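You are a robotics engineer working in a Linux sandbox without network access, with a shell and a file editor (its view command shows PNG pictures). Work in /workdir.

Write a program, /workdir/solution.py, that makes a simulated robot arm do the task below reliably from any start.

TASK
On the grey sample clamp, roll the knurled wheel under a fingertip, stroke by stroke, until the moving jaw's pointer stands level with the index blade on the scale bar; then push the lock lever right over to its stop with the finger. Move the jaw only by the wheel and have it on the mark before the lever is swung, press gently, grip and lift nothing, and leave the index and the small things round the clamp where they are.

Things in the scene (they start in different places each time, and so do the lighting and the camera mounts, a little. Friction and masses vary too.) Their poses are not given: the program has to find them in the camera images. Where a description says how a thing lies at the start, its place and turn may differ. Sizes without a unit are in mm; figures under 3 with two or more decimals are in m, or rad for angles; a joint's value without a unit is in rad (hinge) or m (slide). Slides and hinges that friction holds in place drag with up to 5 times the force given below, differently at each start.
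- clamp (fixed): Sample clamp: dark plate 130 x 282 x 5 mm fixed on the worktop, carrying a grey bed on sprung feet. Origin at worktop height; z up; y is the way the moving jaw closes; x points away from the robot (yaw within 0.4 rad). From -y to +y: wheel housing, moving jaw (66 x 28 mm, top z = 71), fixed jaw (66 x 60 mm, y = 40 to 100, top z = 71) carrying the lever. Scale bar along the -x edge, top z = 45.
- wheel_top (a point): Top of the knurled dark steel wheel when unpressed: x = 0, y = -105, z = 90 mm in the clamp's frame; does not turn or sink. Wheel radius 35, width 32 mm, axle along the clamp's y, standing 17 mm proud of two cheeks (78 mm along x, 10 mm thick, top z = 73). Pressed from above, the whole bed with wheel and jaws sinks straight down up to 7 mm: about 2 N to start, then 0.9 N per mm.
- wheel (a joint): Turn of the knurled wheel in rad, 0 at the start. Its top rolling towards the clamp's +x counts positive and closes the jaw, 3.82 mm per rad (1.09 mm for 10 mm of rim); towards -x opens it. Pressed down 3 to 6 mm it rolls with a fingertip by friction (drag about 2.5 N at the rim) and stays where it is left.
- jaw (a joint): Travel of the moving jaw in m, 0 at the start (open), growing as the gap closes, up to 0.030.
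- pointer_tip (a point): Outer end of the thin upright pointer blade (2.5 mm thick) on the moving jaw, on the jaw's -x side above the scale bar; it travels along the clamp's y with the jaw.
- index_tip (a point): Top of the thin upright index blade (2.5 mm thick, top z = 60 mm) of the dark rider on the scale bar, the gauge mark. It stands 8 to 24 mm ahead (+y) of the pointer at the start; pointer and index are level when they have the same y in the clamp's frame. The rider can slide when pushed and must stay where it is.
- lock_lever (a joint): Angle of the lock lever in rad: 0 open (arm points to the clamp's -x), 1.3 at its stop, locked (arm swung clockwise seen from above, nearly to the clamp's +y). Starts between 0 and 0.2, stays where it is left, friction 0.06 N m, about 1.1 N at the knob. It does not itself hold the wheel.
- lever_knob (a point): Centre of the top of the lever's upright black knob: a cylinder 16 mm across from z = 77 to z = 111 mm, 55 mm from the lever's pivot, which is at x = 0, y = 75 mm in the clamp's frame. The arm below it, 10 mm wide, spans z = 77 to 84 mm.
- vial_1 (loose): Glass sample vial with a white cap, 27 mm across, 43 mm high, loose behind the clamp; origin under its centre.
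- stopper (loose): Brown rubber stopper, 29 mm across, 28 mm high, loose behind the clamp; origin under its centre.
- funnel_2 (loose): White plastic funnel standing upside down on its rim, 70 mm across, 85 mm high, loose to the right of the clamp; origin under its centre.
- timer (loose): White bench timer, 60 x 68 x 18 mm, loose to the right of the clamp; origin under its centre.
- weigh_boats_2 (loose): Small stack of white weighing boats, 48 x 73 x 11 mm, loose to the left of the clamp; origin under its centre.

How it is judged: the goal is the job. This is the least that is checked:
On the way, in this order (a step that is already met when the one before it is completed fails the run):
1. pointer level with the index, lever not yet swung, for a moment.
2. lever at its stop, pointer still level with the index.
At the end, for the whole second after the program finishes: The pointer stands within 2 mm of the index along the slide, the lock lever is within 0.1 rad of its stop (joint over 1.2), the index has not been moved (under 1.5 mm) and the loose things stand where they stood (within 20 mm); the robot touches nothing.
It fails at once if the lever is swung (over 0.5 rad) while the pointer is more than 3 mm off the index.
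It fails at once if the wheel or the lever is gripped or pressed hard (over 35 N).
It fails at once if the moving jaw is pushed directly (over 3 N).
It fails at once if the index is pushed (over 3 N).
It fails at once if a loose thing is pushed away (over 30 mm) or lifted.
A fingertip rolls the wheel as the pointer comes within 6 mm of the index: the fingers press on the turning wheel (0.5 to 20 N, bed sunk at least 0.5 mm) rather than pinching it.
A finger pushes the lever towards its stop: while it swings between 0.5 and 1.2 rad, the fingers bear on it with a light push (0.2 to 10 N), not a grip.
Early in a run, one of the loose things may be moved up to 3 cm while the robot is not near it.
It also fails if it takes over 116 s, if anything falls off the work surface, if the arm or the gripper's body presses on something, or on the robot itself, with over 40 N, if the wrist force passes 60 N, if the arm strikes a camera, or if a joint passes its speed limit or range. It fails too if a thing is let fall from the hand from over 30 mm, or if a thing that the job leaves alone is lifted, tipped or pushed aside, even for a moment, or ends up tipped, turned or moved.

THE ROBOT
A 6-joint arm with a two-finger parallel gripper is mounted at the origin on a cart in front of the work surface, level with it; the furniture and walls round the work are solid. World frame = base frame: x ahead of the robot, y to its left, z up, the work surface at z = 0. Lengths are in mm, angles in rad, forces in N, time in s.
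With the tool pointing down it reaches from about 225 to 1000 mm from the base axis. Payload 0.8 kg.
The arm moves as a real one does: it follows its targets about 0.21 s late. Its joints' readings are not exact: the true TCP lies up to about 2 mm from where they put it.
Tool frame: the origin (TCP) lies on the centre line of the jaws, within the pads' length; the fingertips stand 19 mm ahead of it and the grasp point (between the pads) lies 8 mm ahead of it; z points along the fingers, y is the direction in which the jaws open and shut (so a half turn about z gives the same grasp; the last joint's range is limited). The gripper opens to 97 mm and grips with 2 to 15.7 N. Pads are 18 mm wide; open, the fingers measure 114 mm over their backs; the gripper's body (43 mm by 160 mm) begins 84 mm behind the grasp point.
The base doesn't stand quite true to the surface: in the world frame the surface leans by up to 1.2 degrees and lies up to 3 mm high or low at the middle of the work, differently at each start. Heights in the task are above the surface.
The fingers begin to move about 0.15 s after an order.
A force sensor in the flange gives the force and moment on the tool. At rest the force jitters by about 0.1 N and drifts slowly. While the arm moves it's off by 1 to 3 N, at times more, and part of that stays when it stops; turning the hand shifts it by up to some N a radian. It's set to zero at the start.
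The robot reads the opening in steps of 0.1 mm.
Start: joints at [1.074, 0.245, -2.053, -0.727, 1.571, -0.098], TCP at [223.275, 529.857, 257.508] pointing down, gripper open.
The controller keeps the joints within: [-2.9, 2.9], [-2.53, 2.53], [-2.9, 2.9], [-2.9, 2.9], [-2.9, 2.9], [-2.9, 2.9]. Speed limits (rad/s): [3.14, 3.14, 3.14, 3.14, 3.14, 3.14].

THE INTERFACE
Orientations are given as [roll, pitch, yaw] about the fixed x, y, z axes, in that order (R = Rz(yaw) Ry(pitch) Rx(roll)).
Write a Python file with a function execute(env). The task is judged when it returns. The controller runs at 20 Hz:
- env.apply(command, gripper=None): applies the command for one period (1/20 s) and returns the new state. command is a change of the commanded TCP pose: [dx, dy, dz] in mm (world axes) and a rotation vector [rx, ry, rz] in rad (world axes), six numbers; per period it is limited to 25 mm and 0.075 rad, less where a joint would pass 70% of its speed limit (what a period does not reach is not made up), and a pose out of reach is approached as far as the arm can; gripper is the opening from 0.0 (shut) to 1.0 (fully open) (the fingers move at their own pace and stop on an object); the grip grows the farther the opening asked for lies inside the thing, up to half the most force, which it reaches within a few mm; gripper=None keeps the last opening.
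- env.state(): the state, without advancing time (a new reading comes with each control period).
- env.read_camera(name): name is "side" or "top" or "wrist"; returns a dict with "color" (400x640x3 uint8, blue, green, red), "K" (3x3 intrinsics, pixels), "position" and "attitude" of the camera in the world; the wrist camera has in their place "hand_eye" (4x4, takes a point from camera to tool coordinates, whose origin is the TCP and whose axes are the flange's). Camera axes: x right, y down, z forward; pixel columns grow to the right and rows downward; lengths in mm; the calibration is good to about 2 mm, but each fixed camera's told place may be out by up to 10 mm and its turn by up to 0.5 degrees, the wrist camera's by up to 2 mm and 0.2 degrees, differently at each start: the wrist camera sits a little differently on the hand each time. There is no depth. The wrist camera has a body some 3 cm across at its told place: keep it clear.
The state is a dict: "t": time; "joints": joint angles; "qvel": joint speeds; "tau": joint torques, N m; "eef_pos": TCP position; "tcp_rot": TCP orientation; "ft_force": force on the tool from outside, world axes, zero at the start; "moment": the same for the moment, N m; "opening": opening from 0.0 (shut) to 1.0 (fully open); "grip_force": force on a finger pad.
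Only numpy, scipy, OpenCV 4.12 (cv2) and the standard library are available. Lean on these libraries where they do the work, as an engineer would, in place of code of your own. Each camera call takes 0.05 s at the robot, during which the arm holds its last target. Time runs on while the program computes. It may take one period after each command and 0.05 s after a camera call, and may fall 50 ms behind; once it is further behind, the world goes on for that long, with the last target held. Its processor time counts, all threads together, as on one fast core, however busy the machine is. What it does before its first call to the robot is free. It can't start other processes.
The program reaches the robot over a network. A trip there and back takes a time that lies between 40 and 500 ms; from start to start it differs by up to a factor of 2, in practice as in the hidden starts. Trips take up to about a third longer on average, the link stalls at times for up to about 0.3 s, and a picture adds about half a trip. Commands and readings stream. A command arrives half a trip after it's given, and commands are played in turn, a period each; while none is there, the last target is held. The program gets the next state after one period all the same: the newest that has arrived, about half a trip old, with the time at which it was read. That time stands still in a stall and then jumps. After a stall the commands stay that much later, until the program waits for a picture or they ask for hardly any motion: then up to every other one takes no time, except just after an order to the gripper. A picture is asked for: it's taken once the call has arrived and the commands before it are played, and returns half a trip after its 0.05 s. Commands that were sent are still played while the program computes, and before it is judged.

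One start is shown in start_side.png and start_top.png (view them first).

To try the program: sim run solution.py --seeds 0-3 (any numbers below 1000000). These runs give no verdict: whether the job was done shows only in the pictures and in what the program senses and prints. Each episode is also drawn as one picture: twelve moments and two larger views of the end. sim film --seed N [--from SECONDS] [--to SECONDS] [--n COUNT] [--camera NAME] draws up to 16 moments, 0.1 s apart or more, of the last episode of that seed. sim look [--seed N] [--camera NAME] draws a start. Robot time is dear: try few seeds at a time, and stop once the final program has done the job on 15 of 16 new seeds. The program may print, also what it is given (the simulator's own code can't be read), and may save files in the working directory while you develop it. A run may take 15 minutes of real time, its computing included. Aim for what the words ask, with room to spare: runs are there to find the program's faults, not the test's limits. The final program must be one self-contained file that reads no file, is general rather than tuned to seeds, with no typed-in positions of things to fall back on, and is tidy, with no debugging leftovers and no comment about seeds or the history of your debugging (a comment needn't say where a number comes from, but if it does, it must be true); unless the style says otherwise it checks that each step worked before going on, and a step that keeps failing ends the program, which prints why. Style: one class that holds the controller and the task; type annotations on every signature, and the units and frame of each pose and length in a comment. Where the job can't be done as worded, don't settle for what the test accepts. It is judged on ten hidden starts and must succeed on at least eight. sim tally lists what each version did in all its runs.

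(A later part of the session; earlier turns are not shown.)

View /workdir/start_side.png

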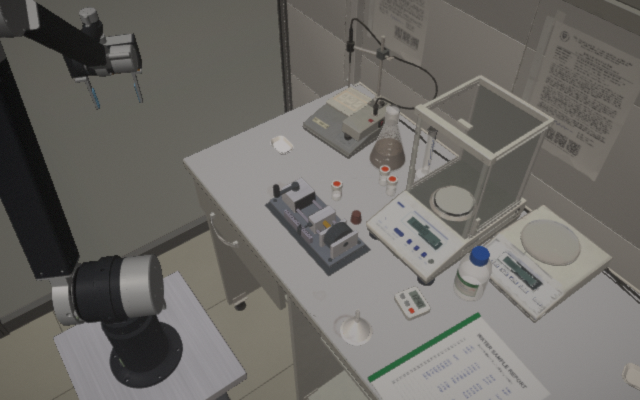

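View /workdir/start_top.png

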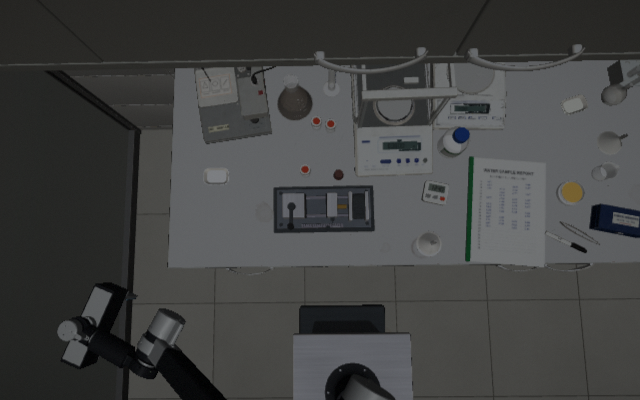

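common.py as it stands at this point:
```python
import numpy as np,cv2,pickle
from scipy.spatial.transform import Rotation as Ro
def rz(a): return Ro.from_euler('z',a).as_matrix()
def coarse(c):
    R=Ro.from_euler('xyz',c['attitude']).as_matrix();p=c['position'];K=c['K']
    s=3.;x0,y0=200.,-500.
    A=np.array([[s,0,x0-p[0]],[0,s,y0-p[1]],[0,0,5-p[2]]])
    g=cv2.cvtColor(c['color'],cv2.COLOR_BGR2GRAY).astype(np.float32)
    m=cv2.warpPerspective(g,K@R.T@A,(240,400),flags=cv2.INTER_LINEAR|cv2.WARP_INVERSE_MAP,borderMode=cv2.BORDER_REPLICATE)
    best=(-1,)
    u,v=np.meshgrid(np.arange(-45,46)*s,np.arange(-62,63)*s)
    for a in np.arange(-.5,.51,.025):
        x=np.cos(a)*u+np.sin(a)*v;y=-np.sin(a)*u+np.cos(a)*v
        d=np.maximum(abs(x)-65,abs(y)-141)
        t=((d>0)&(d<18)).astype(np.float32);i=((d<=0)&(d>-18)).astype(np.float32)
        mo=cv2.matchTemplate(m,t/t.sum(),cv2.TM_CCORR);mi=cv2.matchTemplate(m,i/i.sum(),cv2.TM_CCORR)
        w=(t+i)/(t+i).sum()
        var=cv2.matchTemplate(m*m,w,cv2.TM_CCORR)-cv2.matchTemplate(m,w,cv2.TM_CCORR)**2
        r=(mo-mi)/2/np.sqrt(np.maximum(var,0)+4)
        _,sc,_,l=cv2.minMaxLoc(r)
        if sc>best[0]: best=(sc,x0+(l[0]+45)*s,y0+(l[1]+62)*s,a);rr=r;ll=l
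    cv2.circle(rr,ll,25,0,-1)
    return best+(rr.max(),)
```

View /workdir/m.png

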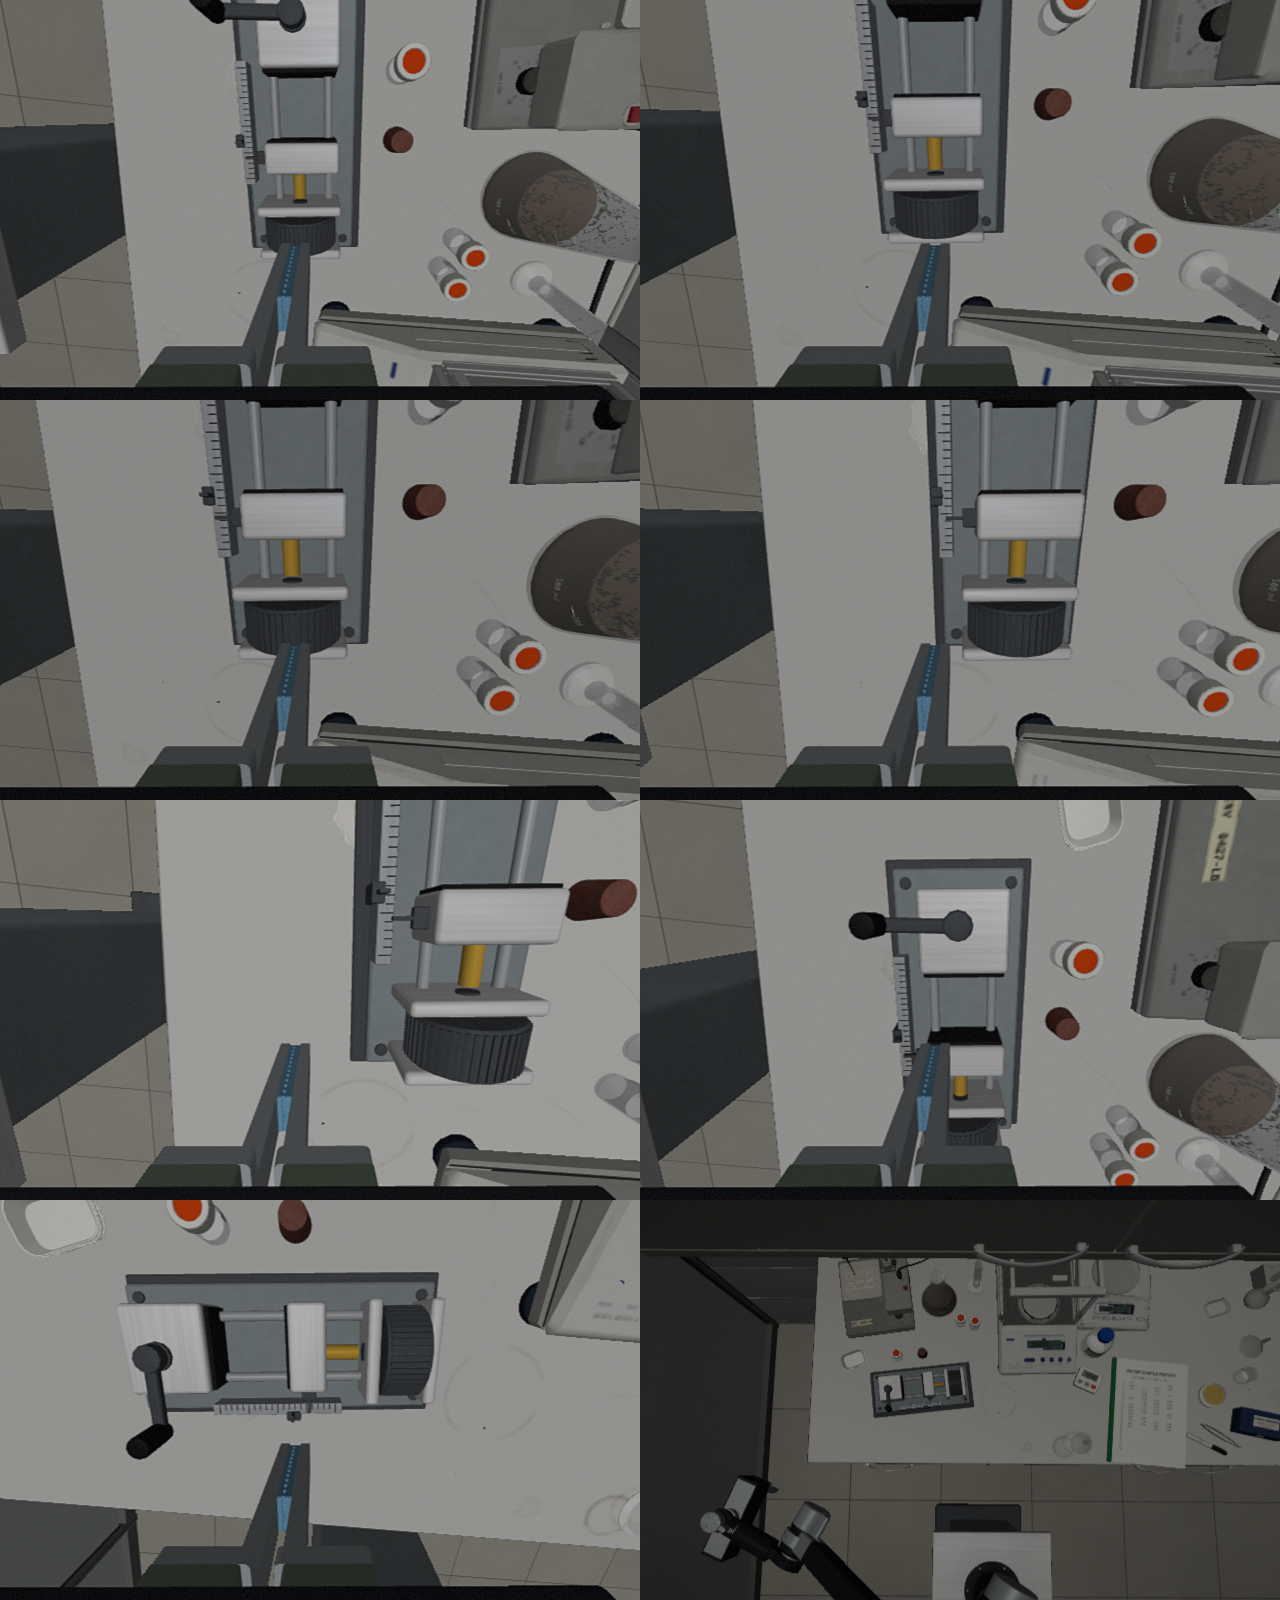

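```bash
cd /workdir; python3 -c "
from common import *
C,a,top,views,log=pickle.load(open('d/p1.pkl','rb'))
cs=[(1,235,108),(2,222,108),(3,312,108),(4,392,105),(6,300,205),(4,295,280)]
ims=[cv2.resize(cv2.convertScaleAbs(views[i][0]['color'][v-40:v+40,u-40:u+40],alpha=1.6),None,fx=6,fy=6,interpolation=cv2.INTER_CUBIC) for i,u,v in cs]
cv2.imwrite('m.png',np.vstack([np.hstack(ims[:3]),np.hstack(ims[3:])]))
cv2.imwrite('z.png',np.vstack([cv2.resize(views[6][0]['color'][50:280,100:460],None,fx=3.5,fy=3.5,interpolation=cv2.INTER_CUBIC),cv2.resize(views[4][0]['color'][60:300,260:620],None,fx=3.5,fy=3.5,interpolation=cv2.INTER_CUBIC)]))
"
```

View /workdir/m.png

View /workdir/z.png

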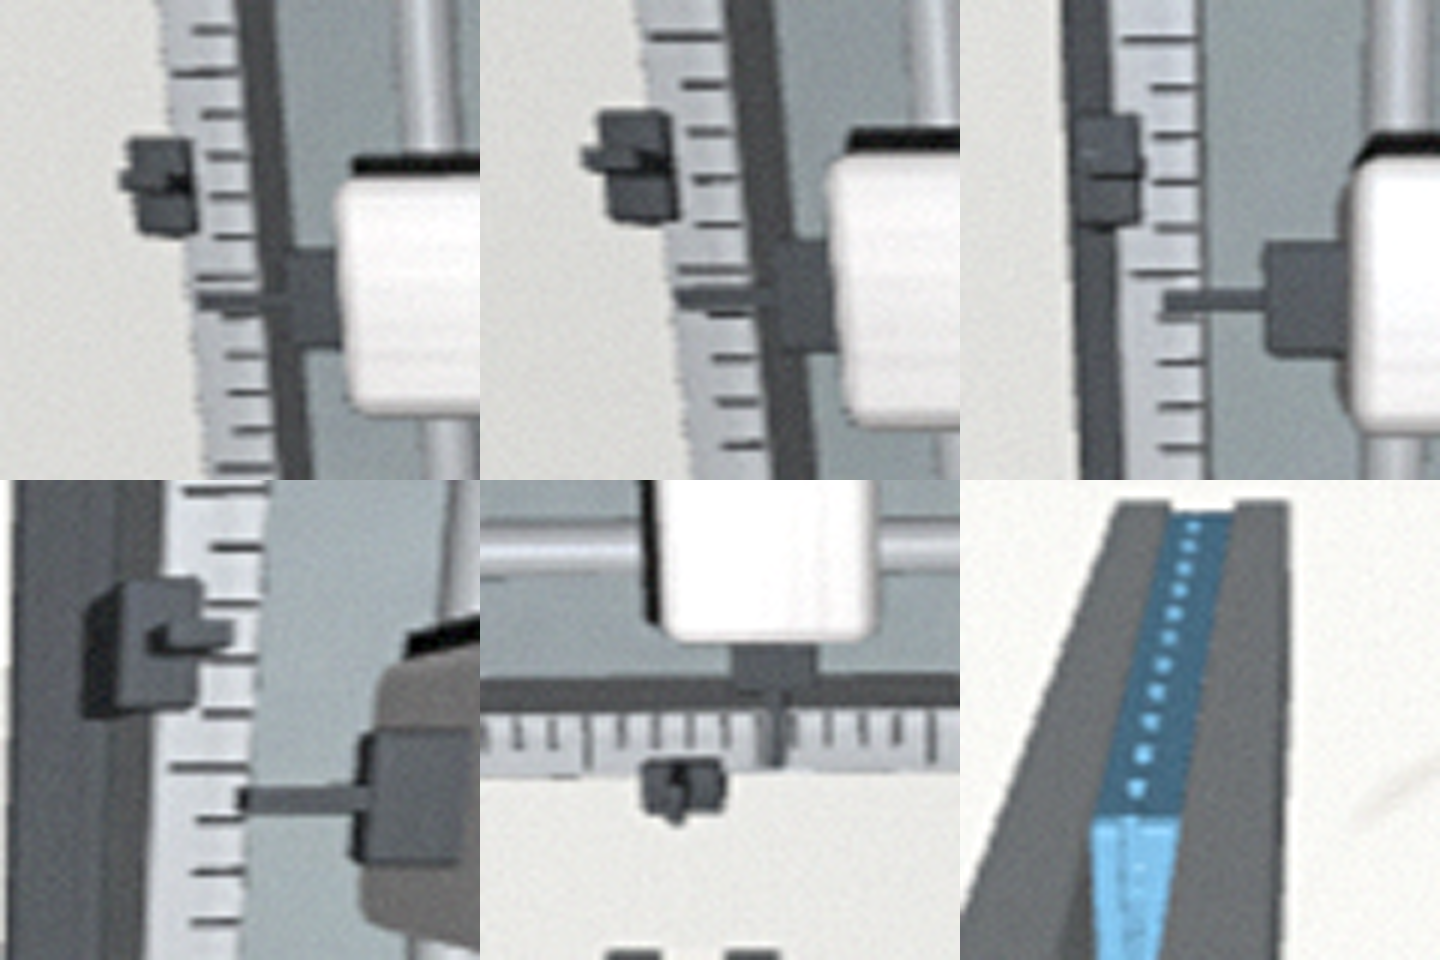

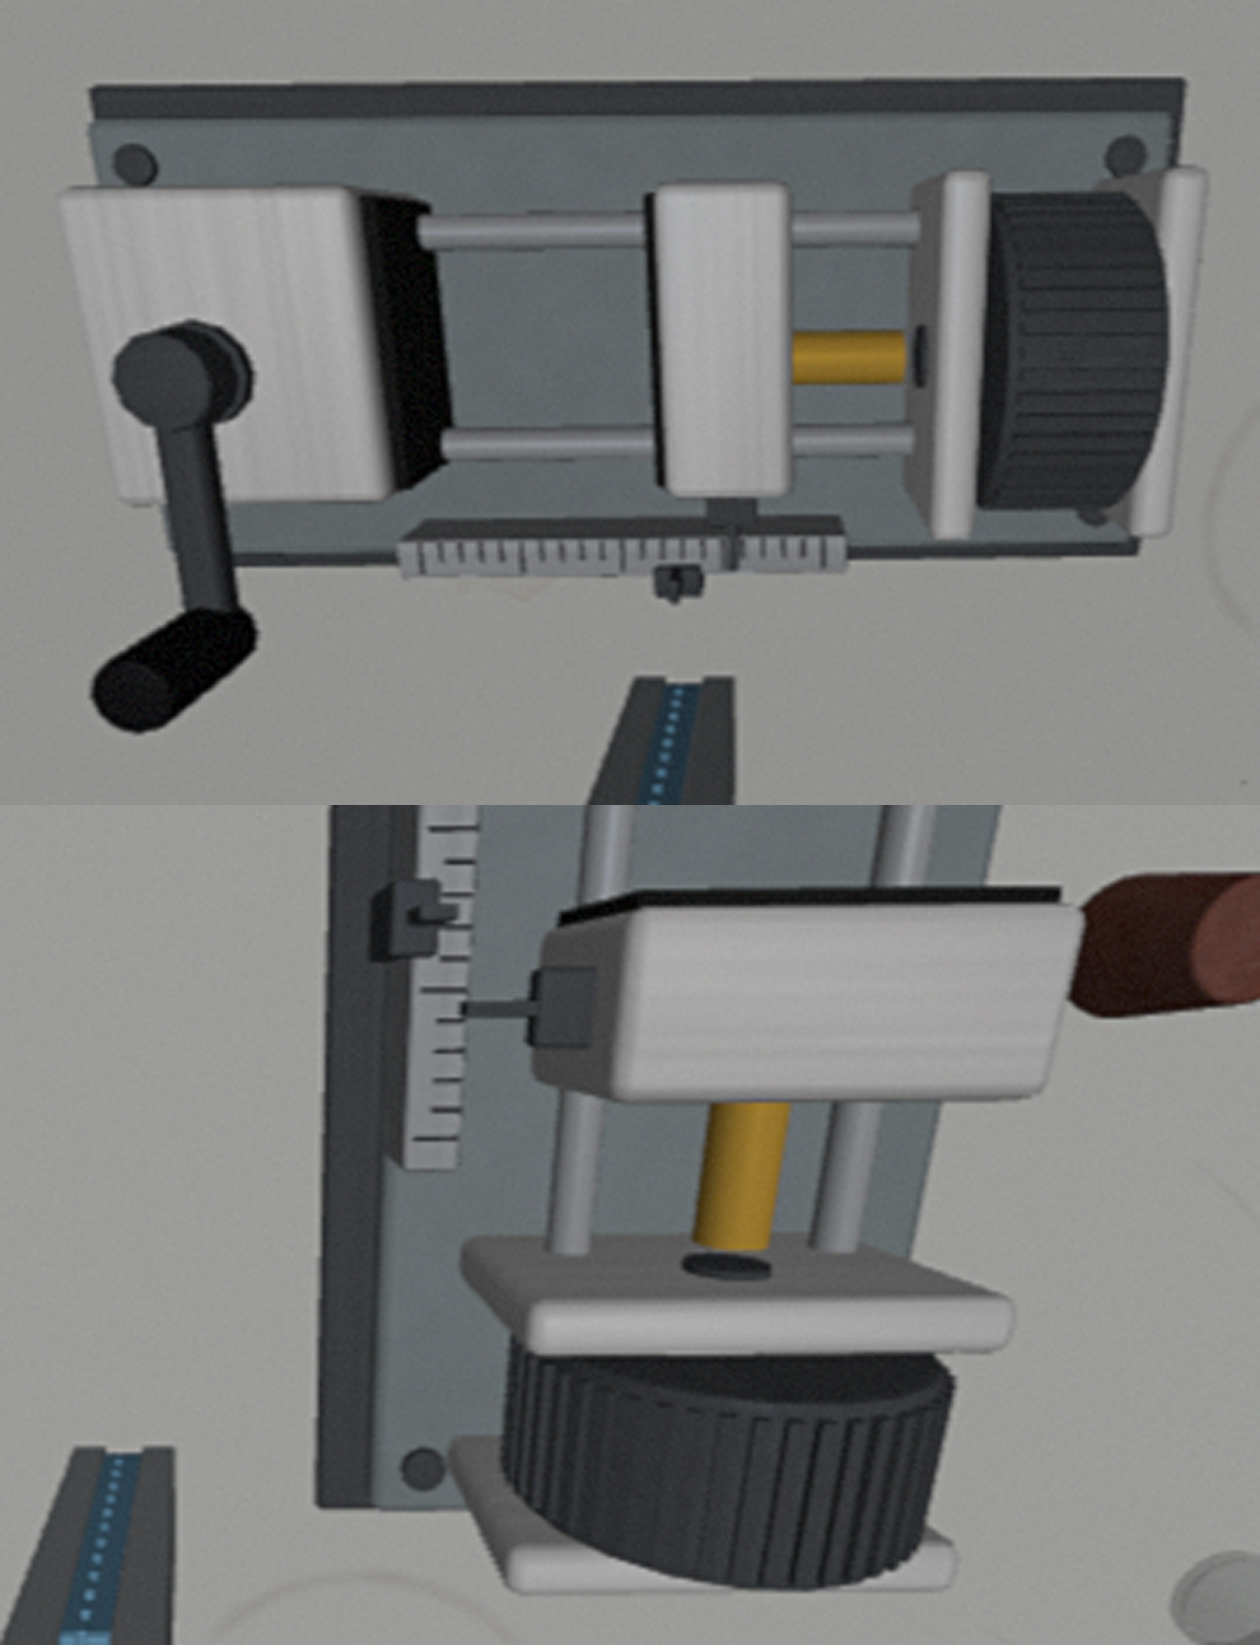

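```bash
cd /workdir; cat > fit.py <<'E'
from common import *
from scipy.optimize import least_squares
from scipy.ndimage import map_coordinates,gaussian_filter1d
np.set_printoptions(precision=2,suppress=True,linewidth=160)
def cam(v):
    c,s=v;T=np.eye(4);T[:3,:3]=Ro.from_euler('xyz',s['tcp_rot']).as_matrix();T[:3,3]=s['eef_pos'];return T@c['hand_eye']
def world(q,P): return Ro.from_euler('xyz',q[3:6]).apply(P)+q[:3]
def proj(v,W):
    T=cam(v);p=(W-T[:3,3])@T[:3,:3]@v[0]['K'].T;return p[...,:2]/p[...,2:]
def outline():
    P=[];N=[]
    for s in(-1,1):
        for y in np.arange(-135,136,5.):P.append([65*s,y,5]);N.append([s,0,0])
        for x in np.arange(-62,63,3.):P.append([x,141*s,5]);N.append([0,s,0])
    return np.array(P),np.array(N,float)
def fit(vs,q,show=None):
    for w in (18,8,4,2.5):
        obs=[]
        for v in vs:
            P,N=outline();cl=Ro.from_euler('xyz',q[3:]).inv().apply(cam(v)[:3,3]-q[:3])
            P[((cl-P)*N).sum(1)>0,2]=0
            g=cv2.cvtColor(v[0]['color'],6).astype(float)
            d=np.linspace(-w,w,int(w*8)+1)
            uv=proj(v,world(q,(P[:,None]+N[:,None]*d[:,None]).reshape(-1,3))).reshape(len(P),-1,2)
            pr=map_coordinates(g,[uv[...,1],uv[...,0]],order=1,cval=np.nan)
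            gr=gaussian_filter1d(pr,2.5,order=1,axis=1);ok=np.isfinite(gr).all(1);k=np.nan_to_num(gr).argmax(1);i=np.arange(len(P))
            ok&=gr[i,k]>2.5
            e=uv[i,k];obs.append((v,P[ok],N[ok],e[ok]))
        def res(q):
            r=[]
            for v,P,N,e in obs:
                a=proj(v,world(q,P));t=proj(v,world(q,P+np.cross(N,[0,0,1])))-a;t/=np.linalg.norm(t,axis=1)[:,None]
                r.append((e-a)[:,0]*t[:,1]-(e-a)[:,1]*t[:,0])
            return np.r_[np.concatenate(r),q[3:5]*30]
        o=least_squares(res,q,loss='cauchy',f_scale=w/8,x_scale=[1,1,1,.01,.01,.01]);q=o.x
    print(q[:3],np.degrees(q[3:]),len(o.fun),(abs(o.fun)<.5).sum(),np.median(abs(o.fun)))
    return q
if __name__=='__main__':
    C,a,top,views,log=pickle.load(open('d/p1.pkl','rb'))
    q0=np.r_[C,0,0,a]
    q=fit(views,q0)
    for v in views: fit([v],q)
    pickle.dump(q,open('d/q.pkl','wb'))
    def tri(name,*ob):
        o=least_squares(lambda p:np.concatenate([proj(views[i],world(q,p))-uv for i,uv in ob]),[0,0,50.]);print(name,o.x,o.fun)
    cs={1:(235,108,0,0),2:(222,108,1,0),3:(312,108,2,0),4:(392,105,0,1),6:(300,205,1,1)}
    def z(i,x,y):
        u,v,a,b=cs[i];return i,np.array([u-40+(x-480*a+.5)/6-.5,v-40+(y-480*b+.5)/6-.5])
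    tri('ptr',z(1,199,298),z(2,676,294),z(3,1165,299),z(4,252,799),z(6,773,765))
    tri('rider -x+y',z(1,127,137),z(2,598,110),z(3,1080,115),z(4,120,579),z(6,641,812))
    tri('rider +x+y',z(1,190,137),z(2,668,110),z(3,1140,115),z(4,200,579),z(6,643,762))
    tri('rider -x-y',z(1,137,232),z(2,608,219),z(3,1081,224),z(4,114,708),z(6,722,812))
    tri('idx -x',z(1,119,178),z(2,582,155),z(4,182,631),z(6,677,824))
    tri('brk',z(3,1265,241),z(4,372,729))
    tri('brk',z(3,1267,356),z(4,366,864))
    ims=[]
    for i,zz in((6,71),(5,71),(3,71),(3,45),(2,47),(4,45)):
        x,y=np.meshgrid(np.arange(-80,80,.4),np.arange(150,-150,-.4));uv=proj(views[i],world(q,np.c_[x.ravel(),y.ravel(),x.ravel()*0+zz])).reshape(*x.shape,2).astype('f4')
        m=cv2.remap(views[i][0]['color'],uv,None,cv2.INTER_CUBIC)
        for X in range(-80,80,10):
            for Y in range(-140,150,10): cv2.circle(m,(int((X+80)*2.5),int((150-Y)*2.5)),1,(0,0,255) if X and Y else (0,255,0),-1)
        ims.append(m)
    cv2.imwrite('m.png',np.vstack([np.hstack(ims[:3]),np.hstack(ims[3:])]))
E
python3 fit.py
```

View /workdir/m.png

```text
[538.26 193.33   1.87] [0.61 0.2  6.25] 666 516 0.2631591380732766
[538.75 188.22   0.94] [0.7  0.19 6.18] 99 88 0.04409820878567389
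[540.62 193.41 -11.65] [-6.03  3.49  4.79] 104 70 0.22283296821456544
[541.02 189.79  -9.53] [-4.64  2.35  5.1 ] 94 58 0.12072770492405838
[534.4  185.53   5.68] [  0.61 -21.69   5.96] 108 87 0.02860911960885529
[539.31 176.5   -7.97] [  0.08 -26.44   6.11] 103 82 0.14450112509958132
[537.83 193.42   2.04] [ 0.32 -0.57  6.12] 142 129 0.020801469476570654
[537.4  196.42   2.78] [ 0.83 -1.73  6.16] 147 97 0.1495834090385219
ptr [-48.74 -22.81  60.88] [-0.15 -0.03 -0.38  0.27 -0.24 -0.53  0.18 -1.46  2.77 -0.74]
rider -x+y [-59.27  -2.96  48.94] [ 0.3  -0.07 -0.16  0.29 -1.55 -0.51  0.63 -1.31  2.68 -1.05]
rider +x+y [-51.82  -3.01  48.17] [-0.19 -0.01 -0.35  0.37 -0.42 -0.43  0.16 -1.18  2.14 -1.09]
rider -x-y [-59.44 -14.52  49.32] [ 0.01 -0.04 -0.02  0.25 -1.3  -0.55  0.59 -1.14  2.4  -0.88]
idx -x [-56.33  -8.75  62.76] [-0.12 -0.07 -0.48  0.38 -0.02 -1.31  1.85 -0.9 ]
brk [-37.61 -17.41  58.41] [ 0.01  0.36 -0.01 -0.3 ]
brk [-37.52 -29.4   59.6 ] [-0.    0.14  0.   -0.12]
```

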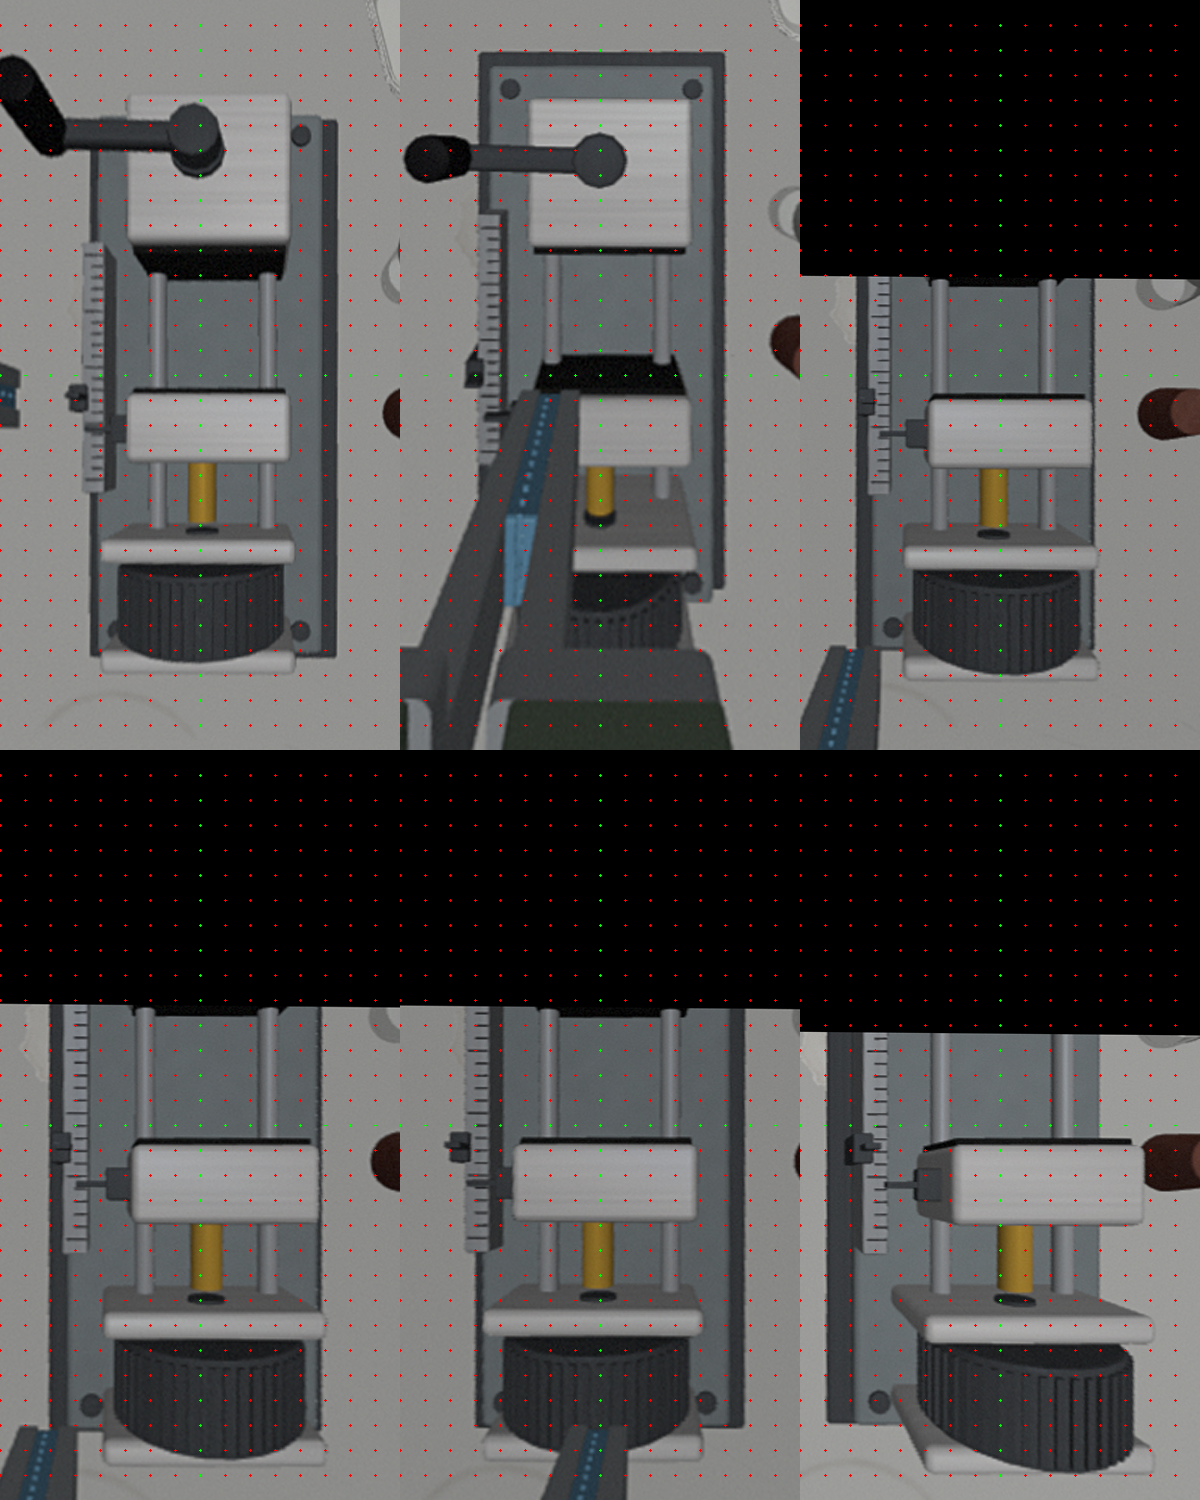

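```bash
cd /workdir; cat > plot.py <<'E'
import numpy as np,cv2
def plot(t,panels,fn,W=1500,H=260):
    out=[]
    for name,Y in panels:
        Y=np.asarray(Y).reshape(len(t),-1);im=np.full((H,W,3),255,np.uint8);lo,hi=np.nanmin(Y),np.nanmax(Y);hi+=1e-6
        X=50+(t-t[0])/(t[-1]-t[0])*(W-60)
        for v in np.linspace(lo,hi,7):
            y=int(H-15-(v-lo)/(hi-lo)*(H-30));cv2.line(im,(50,y),(W,y),(225,)*3);cv2.putText(im,'%.1f'%v,(0,y+4),0,.4,(0,0,0))
        for s in np.arange(np.ceil(t[0]),t[-1],max(1,int((t[-1]-t[0])/25))):
            x=int(50+(s-t[0])/(t[-1]-t[0])*(W-60));cv2.line(im,(x,0),(x,H),(225,)*3);cv2.putText(im,'%d'%s,(x,H-2),0,.4,(0,0,0))
        for k in range(Y.shape[1]):
            cv2.polylines(im,[np.c_[X,H-15-(Y[:,k]-lo)/(hi-lo)*(H-30)].astype(np.int32)],False,[(0,0,220),(0,160,0),(220,0,0),(0,0,0),(200,0,200),(0,160,200)][k],1,cv2.LINE_AA)
        cv2.putText(im,name,(60,14),0,.5,(0,0,0));out.append(im)
    cv2.imwrite(fn,np.vstack(out))
E
python3 -c "
from fit import *
from plot import plot
C,a,top,views,log=pickle.load(open('d/p1.pkl','rb'))
t=np.array([s['t'] for p,s in log]);P=np.array([p for p,s in log]);E=np.array([s['eef_pos'] for p,s in log])
plot(t,[('err',np.clip(E-P,-3,3)),('pos',E-C),('F',[s['ft_force'] for p,s in log]),('M',[s['moment'] for p,s in log]),('qv',[s['qvel'] for p,s in log])],'m.png')
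for p,s in log[95:130]: print(round(s['t'],3),p,s['eef_pos'],s['ft_force'],s['qvel']*100)
"
```

View /workdir/m.png

```text
5.658 [555.48  91.52 150.  ] [554.14 123.99 188.79] [-3.96  0.48  0.45] [ -9.08  10.29  -0.   -20.42  -0.06  -9.9 ]
5.708 [555.48  91.52 150.  ] [556.52 121.02 186.68] [-3.05 -0.62  1.33] [-13.64  15.95  -3.48 -27.07   0.02 -14.05]
5.75 [555.48  91.52 150.  ] [557.69 117.51 183.1 ] [-3.56 -0.02  1.18] [-16.75  20.23  -9.62 -30.52  -0.05 -16.65]
5.808 [555.48  91.52 150.  ] [557.83 111.55 175.72] [-3.58  0.34  0.32] [-18.65  23.48 -12.79 -30.88  -0.15 -17.69]
5.858 [555.48  91.52 150.  ] [557.67 106.33 169.03] [-3.7  -0.64 -0.07] [-17.66  22.77 -11.18 -29.81   0.   -16.37]
5.908 [555.48  91.52 150.  ] [557.52 101.72 163.14] [-3.64 -0.79  0.15] [-14.55  18.98  -9.77 -24.12  -0.07 -13.23]
5.942 [555.48  91.52 150.  ] [557.26  99.21 159.87] [-3.05 -0.35 -0.24] [-11.87  15.33  -8.41 -19.82   0.05 -10.93]
6.008 [555.48  91.52 150.  ] [556.74  95.7  155.35] [-3.91  0.71 -0.24] [ -6.88   8.37  -5.5  -12.7    0.    -6.82]
6.05 [555.48  91.52 150.  ] [556.55  94.36 153.76] [-4.27  0.06 -0.13] [-4.58  5.23 -3.72 -8.76 -0.05 -4.89]
6.083 [555.48  91.52 150.  ] [556.47  93.63 152.97] [-4.03  0.81 -0.82] [-3.24  3.27 -2.76 -6.98  0.08 -3.78]
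6.158 [555.48  91.52 150.  ] [556.4   92.74 152.14] [-4.12  0.43 -0.25] [-1.22  1.19 -1.39 -3.49  0.04 -1.91]
6.65 [555.48  91.52 150.  ] [555.78  92.03 150.92] [-3.9   0.18 -0.16] [ 0.    0.18 -0.1  -0.13  0.01 -0.01]
6.708 [555.48  91.52 150.  ] [555.76  92.   150.88] [-3.98  0.42 -0.12] [-0.07  0.18 -0.09  0.14 -0.13  0.02]
6.767 [555.48  91.52 150.  ] [555.74  91.98 150.85] [-3.92  0.23 -0.05] [-0.03  0.07 -0.12 -0.06  0.07  0.02]
6.808 [555.48  91.52 150.  ] [555.74  91.96 150.83] [-3.87  0.17 -0.11] [-0.01  0.06 -0.05  0.03 -0.01 -0.05]
6.867 [555.48  91.52 148.61] [555.72  91.95 150.81] [-4.11  0.47 -0.13] [-0.03 -0.07  0.03 -0.12 -0.06 -0.05]
6.908 [555.48  91.52 144.73] [555.72  91.94 150.8 ] [-4.21  0.59 -0.1 ] [-0.09  0.04 -0.    0.06 -0.02 -0.02]
6.967 [555.48  91.52 139.12] [555.72  91.93 150.79] [-4.25  0.35 -0.08] [ 0.01  0.04 -0.01  0.06 -0.02 -0.11]
7.017 [555.48  91.52 132.88] [555.71  91.93 150.78] [-4.11  0.48 -0.11] [ 0.07  0.   -0.03  0.13 -0.03 -0.1 ]
7.058 [555.48  91.52 127.27] [555.71  91.92 150.78] [-3.99  0.48 -0.12] [-0.01  0.   -0.    0.09  0.09  0.04]
7.1 [555.48  91.52 123.39] [555.71  91.92 150.78] [-4.07  0.66 -0.05] [ 0.04  0.   -0.01 -0.05  0.06 -0.01]
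7.167 [555.48  91.52 122.  ] [555.7   91.92 150.76] [-4.01  0.59  0.19] [ 0.03  0.3   0.05 -0.12  0.11 -0.01]
7.217 [555.48  91.52 122.  ] [555.79  91.92 150.64] [-4.16  0.7  -0.03] [ 0.02  1.65 -0.38 -4.1   0.14 -0.01]
7.258 [555.48  91.52 122.  ] [555.95  91.94 150.17] [-4.03  0.53 -0.14] [ 0.03  4.62 -1.08 -7.42 -0.06 -0.09]
7.317 [555.48  91.52 122.  ] [556.2   91.96 148.3 ] [-3.72 -0.09  0.36] [ -0.06  10.7   -2.7  -14.96  -0.01  -0.04]
7.367 [555.48  91.52 122.  ] [556.29  91.96 145.21] [-3.79  0.25  0.63] [  0.01  16.13  -4.08 -19.88   0.03   0.1 ]
7.383 [555.48  91.52 122.  ] [556.27  91.96 143.89] [-3.8  -0.12  0.61] [ -0.03  17.62  -4.38 -21.38  -0.05   0.02]
7.458 [555.48  91.52 122.  ] [555.96  91.94 136.82] [-4.1   0.72  0.15] [ -0.06  20.53  -4.79 -22.04  -0.02   0.01]
7.517 [555.48  91.52 122.  ] [555.5   91.91 131.31] [-3.68  0.24 -0.16] [  0.05  17.42  -4.01 -18.06   0.06   0.07]
7.567 [555.48  91.52 122.  ] [555.18  91.89 127.65] [-3.81  0.36 -0.53] [  0.01  12.67  -2.71 -12.9    0.09   0.13]
7.617 [555.48  91.52 122.  ] [555.09  91.88 125.29] [-3.82  0.17 -0.45] [ 0.01  7.89 -1.43 -9.18  0.04 -0.02]
7.658 [555.48  91.52 122.  ] [555.16  91.88 124.17] [-3.87  0.16 -0.29] [ 0.02  4.74 -0.84 -6.81 -0.05 -0.01]
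7.7 [555.48  91.52 122.  ] [555.31  91.9  123.6 ] [-3.89  0.31 -0.29] [ 0.03  2.69 -0.36 -5.03  0.01  0.11]
7.742 [555.48  91.52 122.  ] [555.48  91.91 123.34] [-3.86  0.49 -0.17] [-0.03  1.45 -0.18 -3.11  0.03  0.01]
8.258 [555.48  91.52 122.  ] [555.74  91.92 122.87] [-3.37  0.23  0.2 ] [-0.02  0.17  0.01  0.18  0.02 -0.11]
```

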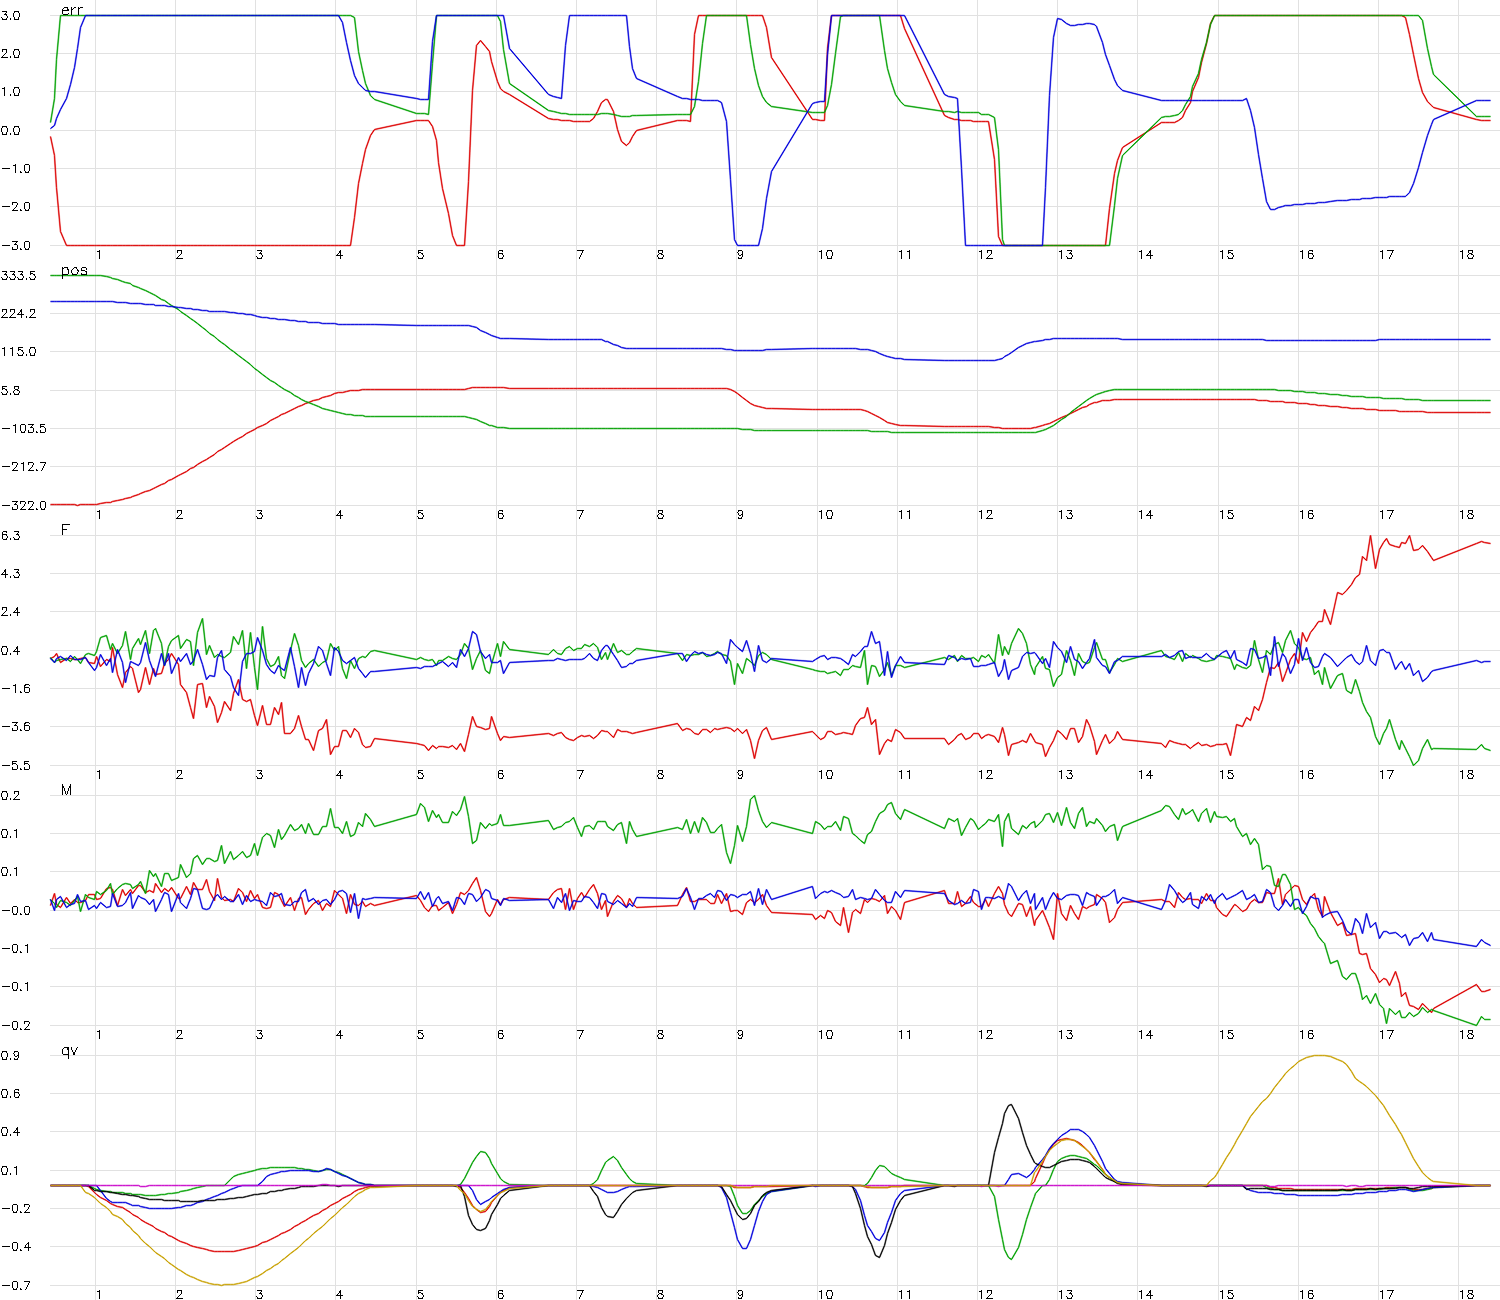

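```bash
cd /workdir; python3 -c "
from fit import *
C,a,top,views,log=pickle.load(open('d/p1.pkl','rb'))
for p,s in log[134:160]+log[-85:-5:2]: print(round(s['t'],3),p,s['eef_pos'],s['qvel']*100,s['tau'][:4],s['tcp_rot']*57.3)
"
```

```text
8.525 [546.74  90.65 122.  ] [555.71  91.92 122.78] [ 0.03  0.13  0.03  0.06  0.1  -0.02] [-4.85 -6.1   1.9  -2.33] [180.    -0.11  95.74]
8.567 [537.06  89.68 122.  ] [555.71  91.92 122.78] [ 0.06  0.04  0.05  0.09 -0.03  0.02] [-4.83 -6.1   1.91 -2.33] [180.    -0.11  95.74]
8.625 [525.63  88.53 122.  ] [555.7   91.92 122.77] [-0.09  0.05  0.05  0.14  0.05 -0.01] [-4.83 -6.11  1.91 -2.33] [180.    -0.11  95.74]
8.675 [514.21  87.38 122.  ] [555.71  91.92 122.77] [ 0.   -0.01  0.01  0.    0.04  0.02] [-4.84 -6.1   1.9  -2.32] [180.    -0.11  95.74]
8.725 [504.53  86.41 122.  ] [555.7   91.92 122.77] [ 0.03  0.02 -0.05  0.06 -0.09  0.03] [-4.83 -6.1   1.89 -2.32] [180.    -0.11  95.74]
8.758 [498.05  85.76 122.  ] [555.71  91.92 122.78] [ 0.02 -0.08  0.04  0.08 -0.1  -0.07] [-4.84 -6.14  1.89 -2.33] [180.    -0.11  95.74]
8.808 [495.78  85.53 122.  ] [555.62  91.91 122.72] [ 0.06 -0.01 -1.16 -0.35  0.04 -0.03] [-4.91 -7.73  1.36 -2.46] [180.01  -0.11  95.74]
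8.875 [495.78  85.53 122.  ] [554.63  91.85 122.22] [ 0.05 -0.04 -8.19 -6.33 -0.03  0.01] [ -5.29 -17.27  -0.23  -2.3 ] [-180.01   -0.12   95.74]
8.925 [495.78  85.53 122.  ] [551.82  91.67 120.71] [ -0.11  -0.59 -18.68 -10.56   0.34   0.09] [ -5.72 -30.57  -1.23  -2.31] [-179.88   -0.12   95.74]
8.967 [495.78  85.53 122.  ] [547.51  91.27 119.14] [ -1.14  -7.26 -29.01 -15.53   0.07  -0.82] [ -4.85 -34.96  -1.2   -2.49] [-179.71   -0.15   95.75]
9.008 [495.78  85.53 122.  ] [541.79  90.62 118.26] [ -1.31 -13.97 -37.12 -20.02   0.06  -1.1 ] [ -4.74 -33.11  -0.68  -2.46] [-179.6    -0.15   95.74]
9.075 [495.78  85.53 122.  ] [530.76  89.46 117.93] [ -1.38 -19.33 -43.77 -23.69   0.02  -1.24] [ -4.81 -28.9    0.26  -2.39] [-179.54   -0.15   95.74]
9.125 [495.78  85.53 122.  ] [521.89  88.57 118.01] [ -1.29 -19.57 -43.21 -22.77   0.02  -1.25] [ -4.83 -25.87   1.3   -2.36] [-179.52   -0.15   95.73]
9.175 [495.78  85.53 122.  ] [513.66  87.77 118.13] [ -1.14 -17.02 -37.02 -19.12  -0.06  -1.05] [ -4.87 -23.28   2.41  -2.34] [-179.49   -0.16   95.73]
9.225 [495.78  85.53 122.  ] [507.04  87.13 118.28] [ -0.8  -13.05 -27.44 -13.93   0.    -0.84] [ -4.88 -23.01   3.    -2.35] [-179.47   -0.16   95.73]
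9.275 [495.78  85.53 122.  ] [502.52  86.7  118.7 ] [ -0.6  -10.1  -18.01 -10.79  -0.04  -0.6 ] [ -4.85 -23.17   2.85  -2.37] [-179.5    -0.16   95.73]
9.325 [495.78  85.53 122.  ] [499.89  86.42 119.43] [ -0.27  -7.54 -10.72  -7.07  -0.07  -0.38] [ -4.83 -23.17   2.32  -2.32] [-179.6    -0.15   95.73]
9.375 [495.78  85.53 122.  ] [498.46  86.25 120.23] [-0.28 -5.39 -6.41 -4.76  0.03 -0.25] [ -4.84 -23.31   1.85  -2.31] [-179.71   -0.15   95.73]
9.425 [495.78  85.53 122.  ] [497.67  86.16 120.91] [-0.22 -3.89 -4.09 -3.27 -0.1  -0.1 ] [ -4.81 -23.55   1.56  -2.31] [-179.8    -0.14   95.73]
9.942 [495.78  85.53 122.  ] [496.07  86.   122.7 ] [-0.03 -0.13 -0.05 -0.17 -0.11  0.  ] [ -4.79 -24.34   1.28  -2.33] [180.    -0.14  95.74]
9.983 [495.78  85.53 122.  ] [496.05  85.99 122.72] [ 0.01 -0.12 -0.22 -0.11  0.04  0.01] [ -4.78 -24.35   1.28  -2.32] [180.    -0.13  95.73]
10.042 [495.78  85.53 122.  ] [496.04  86.   122.74] [-0.06 -0.14 -0.09  0.07  0.08 -0.03] [ -4.79 -24.36   1.27  -2.34] [180.    -0.14  95.74]
10.092 [495.78  85.53 122.  ] [496.03  85.99 122.75] [ 0.03 -0.04 -0.    0.    0.04  0.01] [ -4.78 -24.36   1.27  -2.32] [180.    -0.14  95.74]
10.133 [493.89  85.34 120.78] [496.02  86.   122.75] [-0.03 -0.04 -0.03 -0.07  0.01  0.05] [ -4.79 -24.37   1.27  -2.33] [180.    -0.14  95.74]
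10.175 [488.5   84.8  117.31] [496.02  85.99 122.76] [ 0.06  0.02 -0.05 -0.05  0.09 -0.13] [ -4.78 -24.36   1.26  -2.33] [180.    -0.13  95.74]
10.233 [480.43  83.99 112.12] [496.01  85.99 122.76] [-0.02  0.   -0.01 -0.1  -0.02  0.07] [ -4.78 -24.37   1.27  -2.33] [180.    -0.13  95.73]
13.258 [524.1  203.95 150.  ] [494.41 154.59 152.75] [29.77 20.53 39.11 18.28 -0.04 29.55] [ 5.05 -2.74  9.77 -0.61] [179.79  -0.14  95.71]
13.358 [524.1  203.95 150.  ] [505.03 171.53 152.78] [24.99 18.57 35.38 16.6   0.06 24.8 ] [ 4.48 -4.29  9.39 -0.62] [179.78  -0.14  95.74]
13.458 [524.1  203.95 150.  ] [513.74 185.66 152.76] [18.54 14.8  27.65 13.24 -0.07 18.59] [ 3.93 -5.29  8.96 -0.63] [179.78  -0.15  95.77]
13.558 [524.1  203.95 150.  ] [519.59 195.56 152.29] [10.97  9.93 16.69  7.87 -0.02 10.99] [ 3.51 -6.8   8.6  -0.65] [179.82  -0.15  95.78]
13.642 [524.1  203.95 150.  ] [522.06 200.12 151.69] [5.68 5.4  8.24 4.28 0.02 6.01] [ 3.76 -6.86  8.9  -0.66] [179.89  -0.14  95.78]
13.75 [524.1  203.95 150.  ] [523.31 202.68 151.16] [ 1.91  2.01  3.05  1.64 -0.12  2.45] [ 4.18 -6.06  9.35 -0.65] [179.96  -0.12  95.75]
14.292 [524.1  203.95 150.  ] [524.29 204.27 150.78] [ 0.07  0.12  0.03 -0.05 -0.01 -0.02] [ 4.48 -5.44  9.58 -0.66] [180.    -0.12  95.73]
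14.4 [524.1  203.95 150.  ] [524.3  204.31 150.77] [ 0.02  0.1   0.09  0.45 -0.12  0.03] [ 4.48 -5.45  9.59 -0.65] [180.    -0.12  95.73]
14.508 [524.07 203.92 150.  ] [524.31 204.34 150.76] [-0.02 -0.04  0.07 -0.03  0.05  0.06] [ 4.48 -5.45  9.59 -0.65] [180.    -0.12  95.73]
14.592 [523.81 203.69 150.  ] [524.31 204.35 150.77] [ 0.09 -0.03 -0.11 -0.04 -0.02 -0.01] [ 4.48 -5.44  9.59 -0.64] [180.    -0.12  95.74]
14.683 [523.3  203.22 150.  ] [524.31 204.36 150.77] [-0.09 -0.02  0.09 -0.01  0.07  0.02] [ 4.49 -5.44  9.58 -0.65] [180.    -0.12  95.74]
14.8 [522.54 202.52 150.  ] [524.31 204.36 150.77] [-0.15  0.01 -0.   -0.03 -0.04 -0.04] [ 4.49 -5.45  9.58 -0.66] [180.    -0.12  95.74]
14.908 [521.54 201.6  150.  ] [524.31 204.36 150.76] [-0.04 -0.02 -0.04  0.01 -0.01  3.54] [ 4.33 -5.77  9.39 -0.68] [180.    -0.12  95.65]
14.975 [520.33 200.48 150.  ] [524.32 204.36 150.77] [ 0.07 -0.09  0.03  0.02  0.01  7.81] [ 4.06 -6.37  8.99 -0.78] [180.    -0.12  95.44]
15.108 [518.9  199.17 150.  ] [524.32 204.36 150.77] [-0.01 -0.06 -0.03 -0.13 -0.06 19.57] [ 2.97 -8.97  7.24 -1.2 ] [180.    -0.12  94.42]
15.2 [517.29 197.69 150.  ] [524.31 204.36 150.77] [-0.06  0.08 -0.01 -0.   -0.05 28.39] [  1.67 -12.15   5.02  -1.76] [180.01  -0.12  93.18]
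15.3 [515.52 196.06 150.  ] [524.31 204.36 150.76] [-0.05  0.01 -0.08 -0.06 -0.12 38.04] [  0.2  -15.67   2.56  -2.39] [180.01  -0.12  91.31]
15.408 [513.61 194.31 150.  ] [523.89 204.24 150.51] [ 0.05 -0.01 -3.33 -1.64  0.08 48.02] [ -1.55 -19.91   2.04  -2.31] [180.    -0.12  88.67]
15.508 [511.59 192.45 150.  ] [522.13 203.75 149.35] [-0.12  0.02 -4.35 -2.02 -0.05 54.79] [ -3.37 -24.32   2.27  -2.33] [-179.91   -0.08   85.73]
15.608 [509.49 190.52 150.  ] [520.19 203.21 148.14] [-0.08 -1.14 -4.76 -1.72  0.01 60.58] [ -5.35 -27.49   2.29  -2.36] [-179.79   -0.03   82.45]
15.708 [507.33 188.53 150.  ] [518.49 202.24 147.94] [-1.46 -2.53 -5.06 -2.76 -0.24 67.86] [ -4.97 -26.1    2.17  -2.33] [-179.79    0.01   78.79]
15.808 [505.15 186.53 150.  ] [516.82 200.75 148.  ] [-1.95 -2.98 -5.71 -3.07  0.01 75.36] [ -4.94 -25.88   2.14  -2.32] [-179.8     0.02   74.64]
15.908 [502.98 184.53 150.  ] [514.97 199.04 148.04] [-2.16 -3.19 -6.22 -3.07  0.07 81.45] [ -4.92 -25.78   2.13  -2.34] [-179.82    0.04   70.08]
16.008 [500.85 182.57 150.  ] [512.99 197.19 148.05] [-2.32 -3.22 -6.42 -3.21 -0.1  85.85] [ -4.92 -25.69   2.1   -2.33] [-179.83    0.05   65.22]
16.108 [498.78 180.67 150.  ] [510.93 195.26 148.07] [-2.43 -3.4  -6.65 -3.43 -0.16 88.8 ] [ -4.91 -25.57   2.1   -2.34] [-179.85    0.07   60.15]
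16.208 [496.81 178.86 150.  ] [508.82 193.27 148.09] [-2.5  -3.43 -6.76 -3.29  0.01 90.31] [ -4.91 -25.44   2.07  -2.33] [-179.86    0.09   54.94]
16.308 [494.97 177.17 150.  ] [506.68 191.28 148.12] [-2.55 -3.45 -6.68 -3.47 -0.1  90.68] [ -4.91 -25.32   2.08  -2.33] [-179.88    0.1    49.67]
16.4 [493.28 175.61 150.  ] [504.73 189.43 148.13] [-2.56 -3.42 -6.66 -3.21 -0.11 89.83] [ -4.89 -25.2    2.07  -2.33] [-179.9     0.11   44.86]
16.492 [491.76 174.21 150.  ] [502.81 187.63 148.15] [-2.57 -3.37 -6.64 -3.31 -0.09 87.76] [ -4.88 -25.09   2.05  -2.33] [-179.92    0.12   40.12]
16.6 [490.44 173.   150.  ] [500.6  185.56 148.17] [-2.44 -3.13 -6.21 -3.12 -0.19 84.14] [ -4.87 -24.95   2.05  -2.35] [-179.94    0.13   34.69]
16.708 [489.33 171.98 150.  ] [498.53 183.63 148.19] [-2.09 -2.88 -5.51 -2.56 -0.13 74.25] [ -4.84 -24.7    2.1   -2.33] [-179.96    0.13   29.67]
16.8 [488.45 171.17 150.  ] [496.99 182.17 148.21] [-2.   -2.65 -5.06 -2.54 -0.18 70.62] [ -4.86 -24.74   2.02  -2.33] [-179.98    0.14   25.81]
16.9 [487.81 170.58 150.  ] [495.38 180.66 148.22] [-1.98 -2.51 -4.73 -1.96 -0.12 66.19] [ -4.85 -24.64   2.02  -2.33] [-179.99    0.14   21.82]
17.008 [487.43 170.23 150.  ] [493.76 179.15 148.24] [-1.77 -2.28 -4.26 -2.08 -0.07 59.26] [ -4.83 -24.5    2.03  -2.33] [-180.01    0.14   17.86]
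17.1 [487.3  170.11 150.  ] [492.54 178.   148.25] [-1.55 -1.98 -3.88 -1.86 -0.09 52.2 ] [ -4.82 -24.39   2.04  -2.34] [180.     0.14  14.88]
17.208 [487.3  170.11 150.  ] [491.32 176.86 148.27] [-1.3  -1.5  -3.2  -1.56 -0.09 42.59] [ -4.8  -24.29   2.05  -2.33] [179.99   0.14  11.89]
17.283 [487.3  170.11 150.  ] [490.62 176.2  148.26] [-1.15 -1.33 -2.53 -1.2   0.08 35.33] [ -4.79 -24.23   2.06  -2.32] [179.98   0.14  10.18]
17.392 [487.3  170.11 150.  ] [489.79 175.32 148.38] [-1.89 -2.33 -3.39 -2.09  0.02 24.45] [ -5.17 -25.56   1.73  -2.32] [179.98   0.12   8.28]
17.5 [487.3  170.11 150.  ] [488.65 173.68 149.02] [-2.53 -3.49 -3.5  -1.32 -0.09 13.28] [ -4.85 -24.22   2.11  -2.33] [179.98   0.06   6.98]
17.608 [487.3  170.11 150.  ] [488.04 172.25 149.85] [-1.87 -2.28 -1.82 -0.74  0.09  5.82] [ -4.75 -23.71   2.11  -2.32] [179.99  -0.02   6.27]
```

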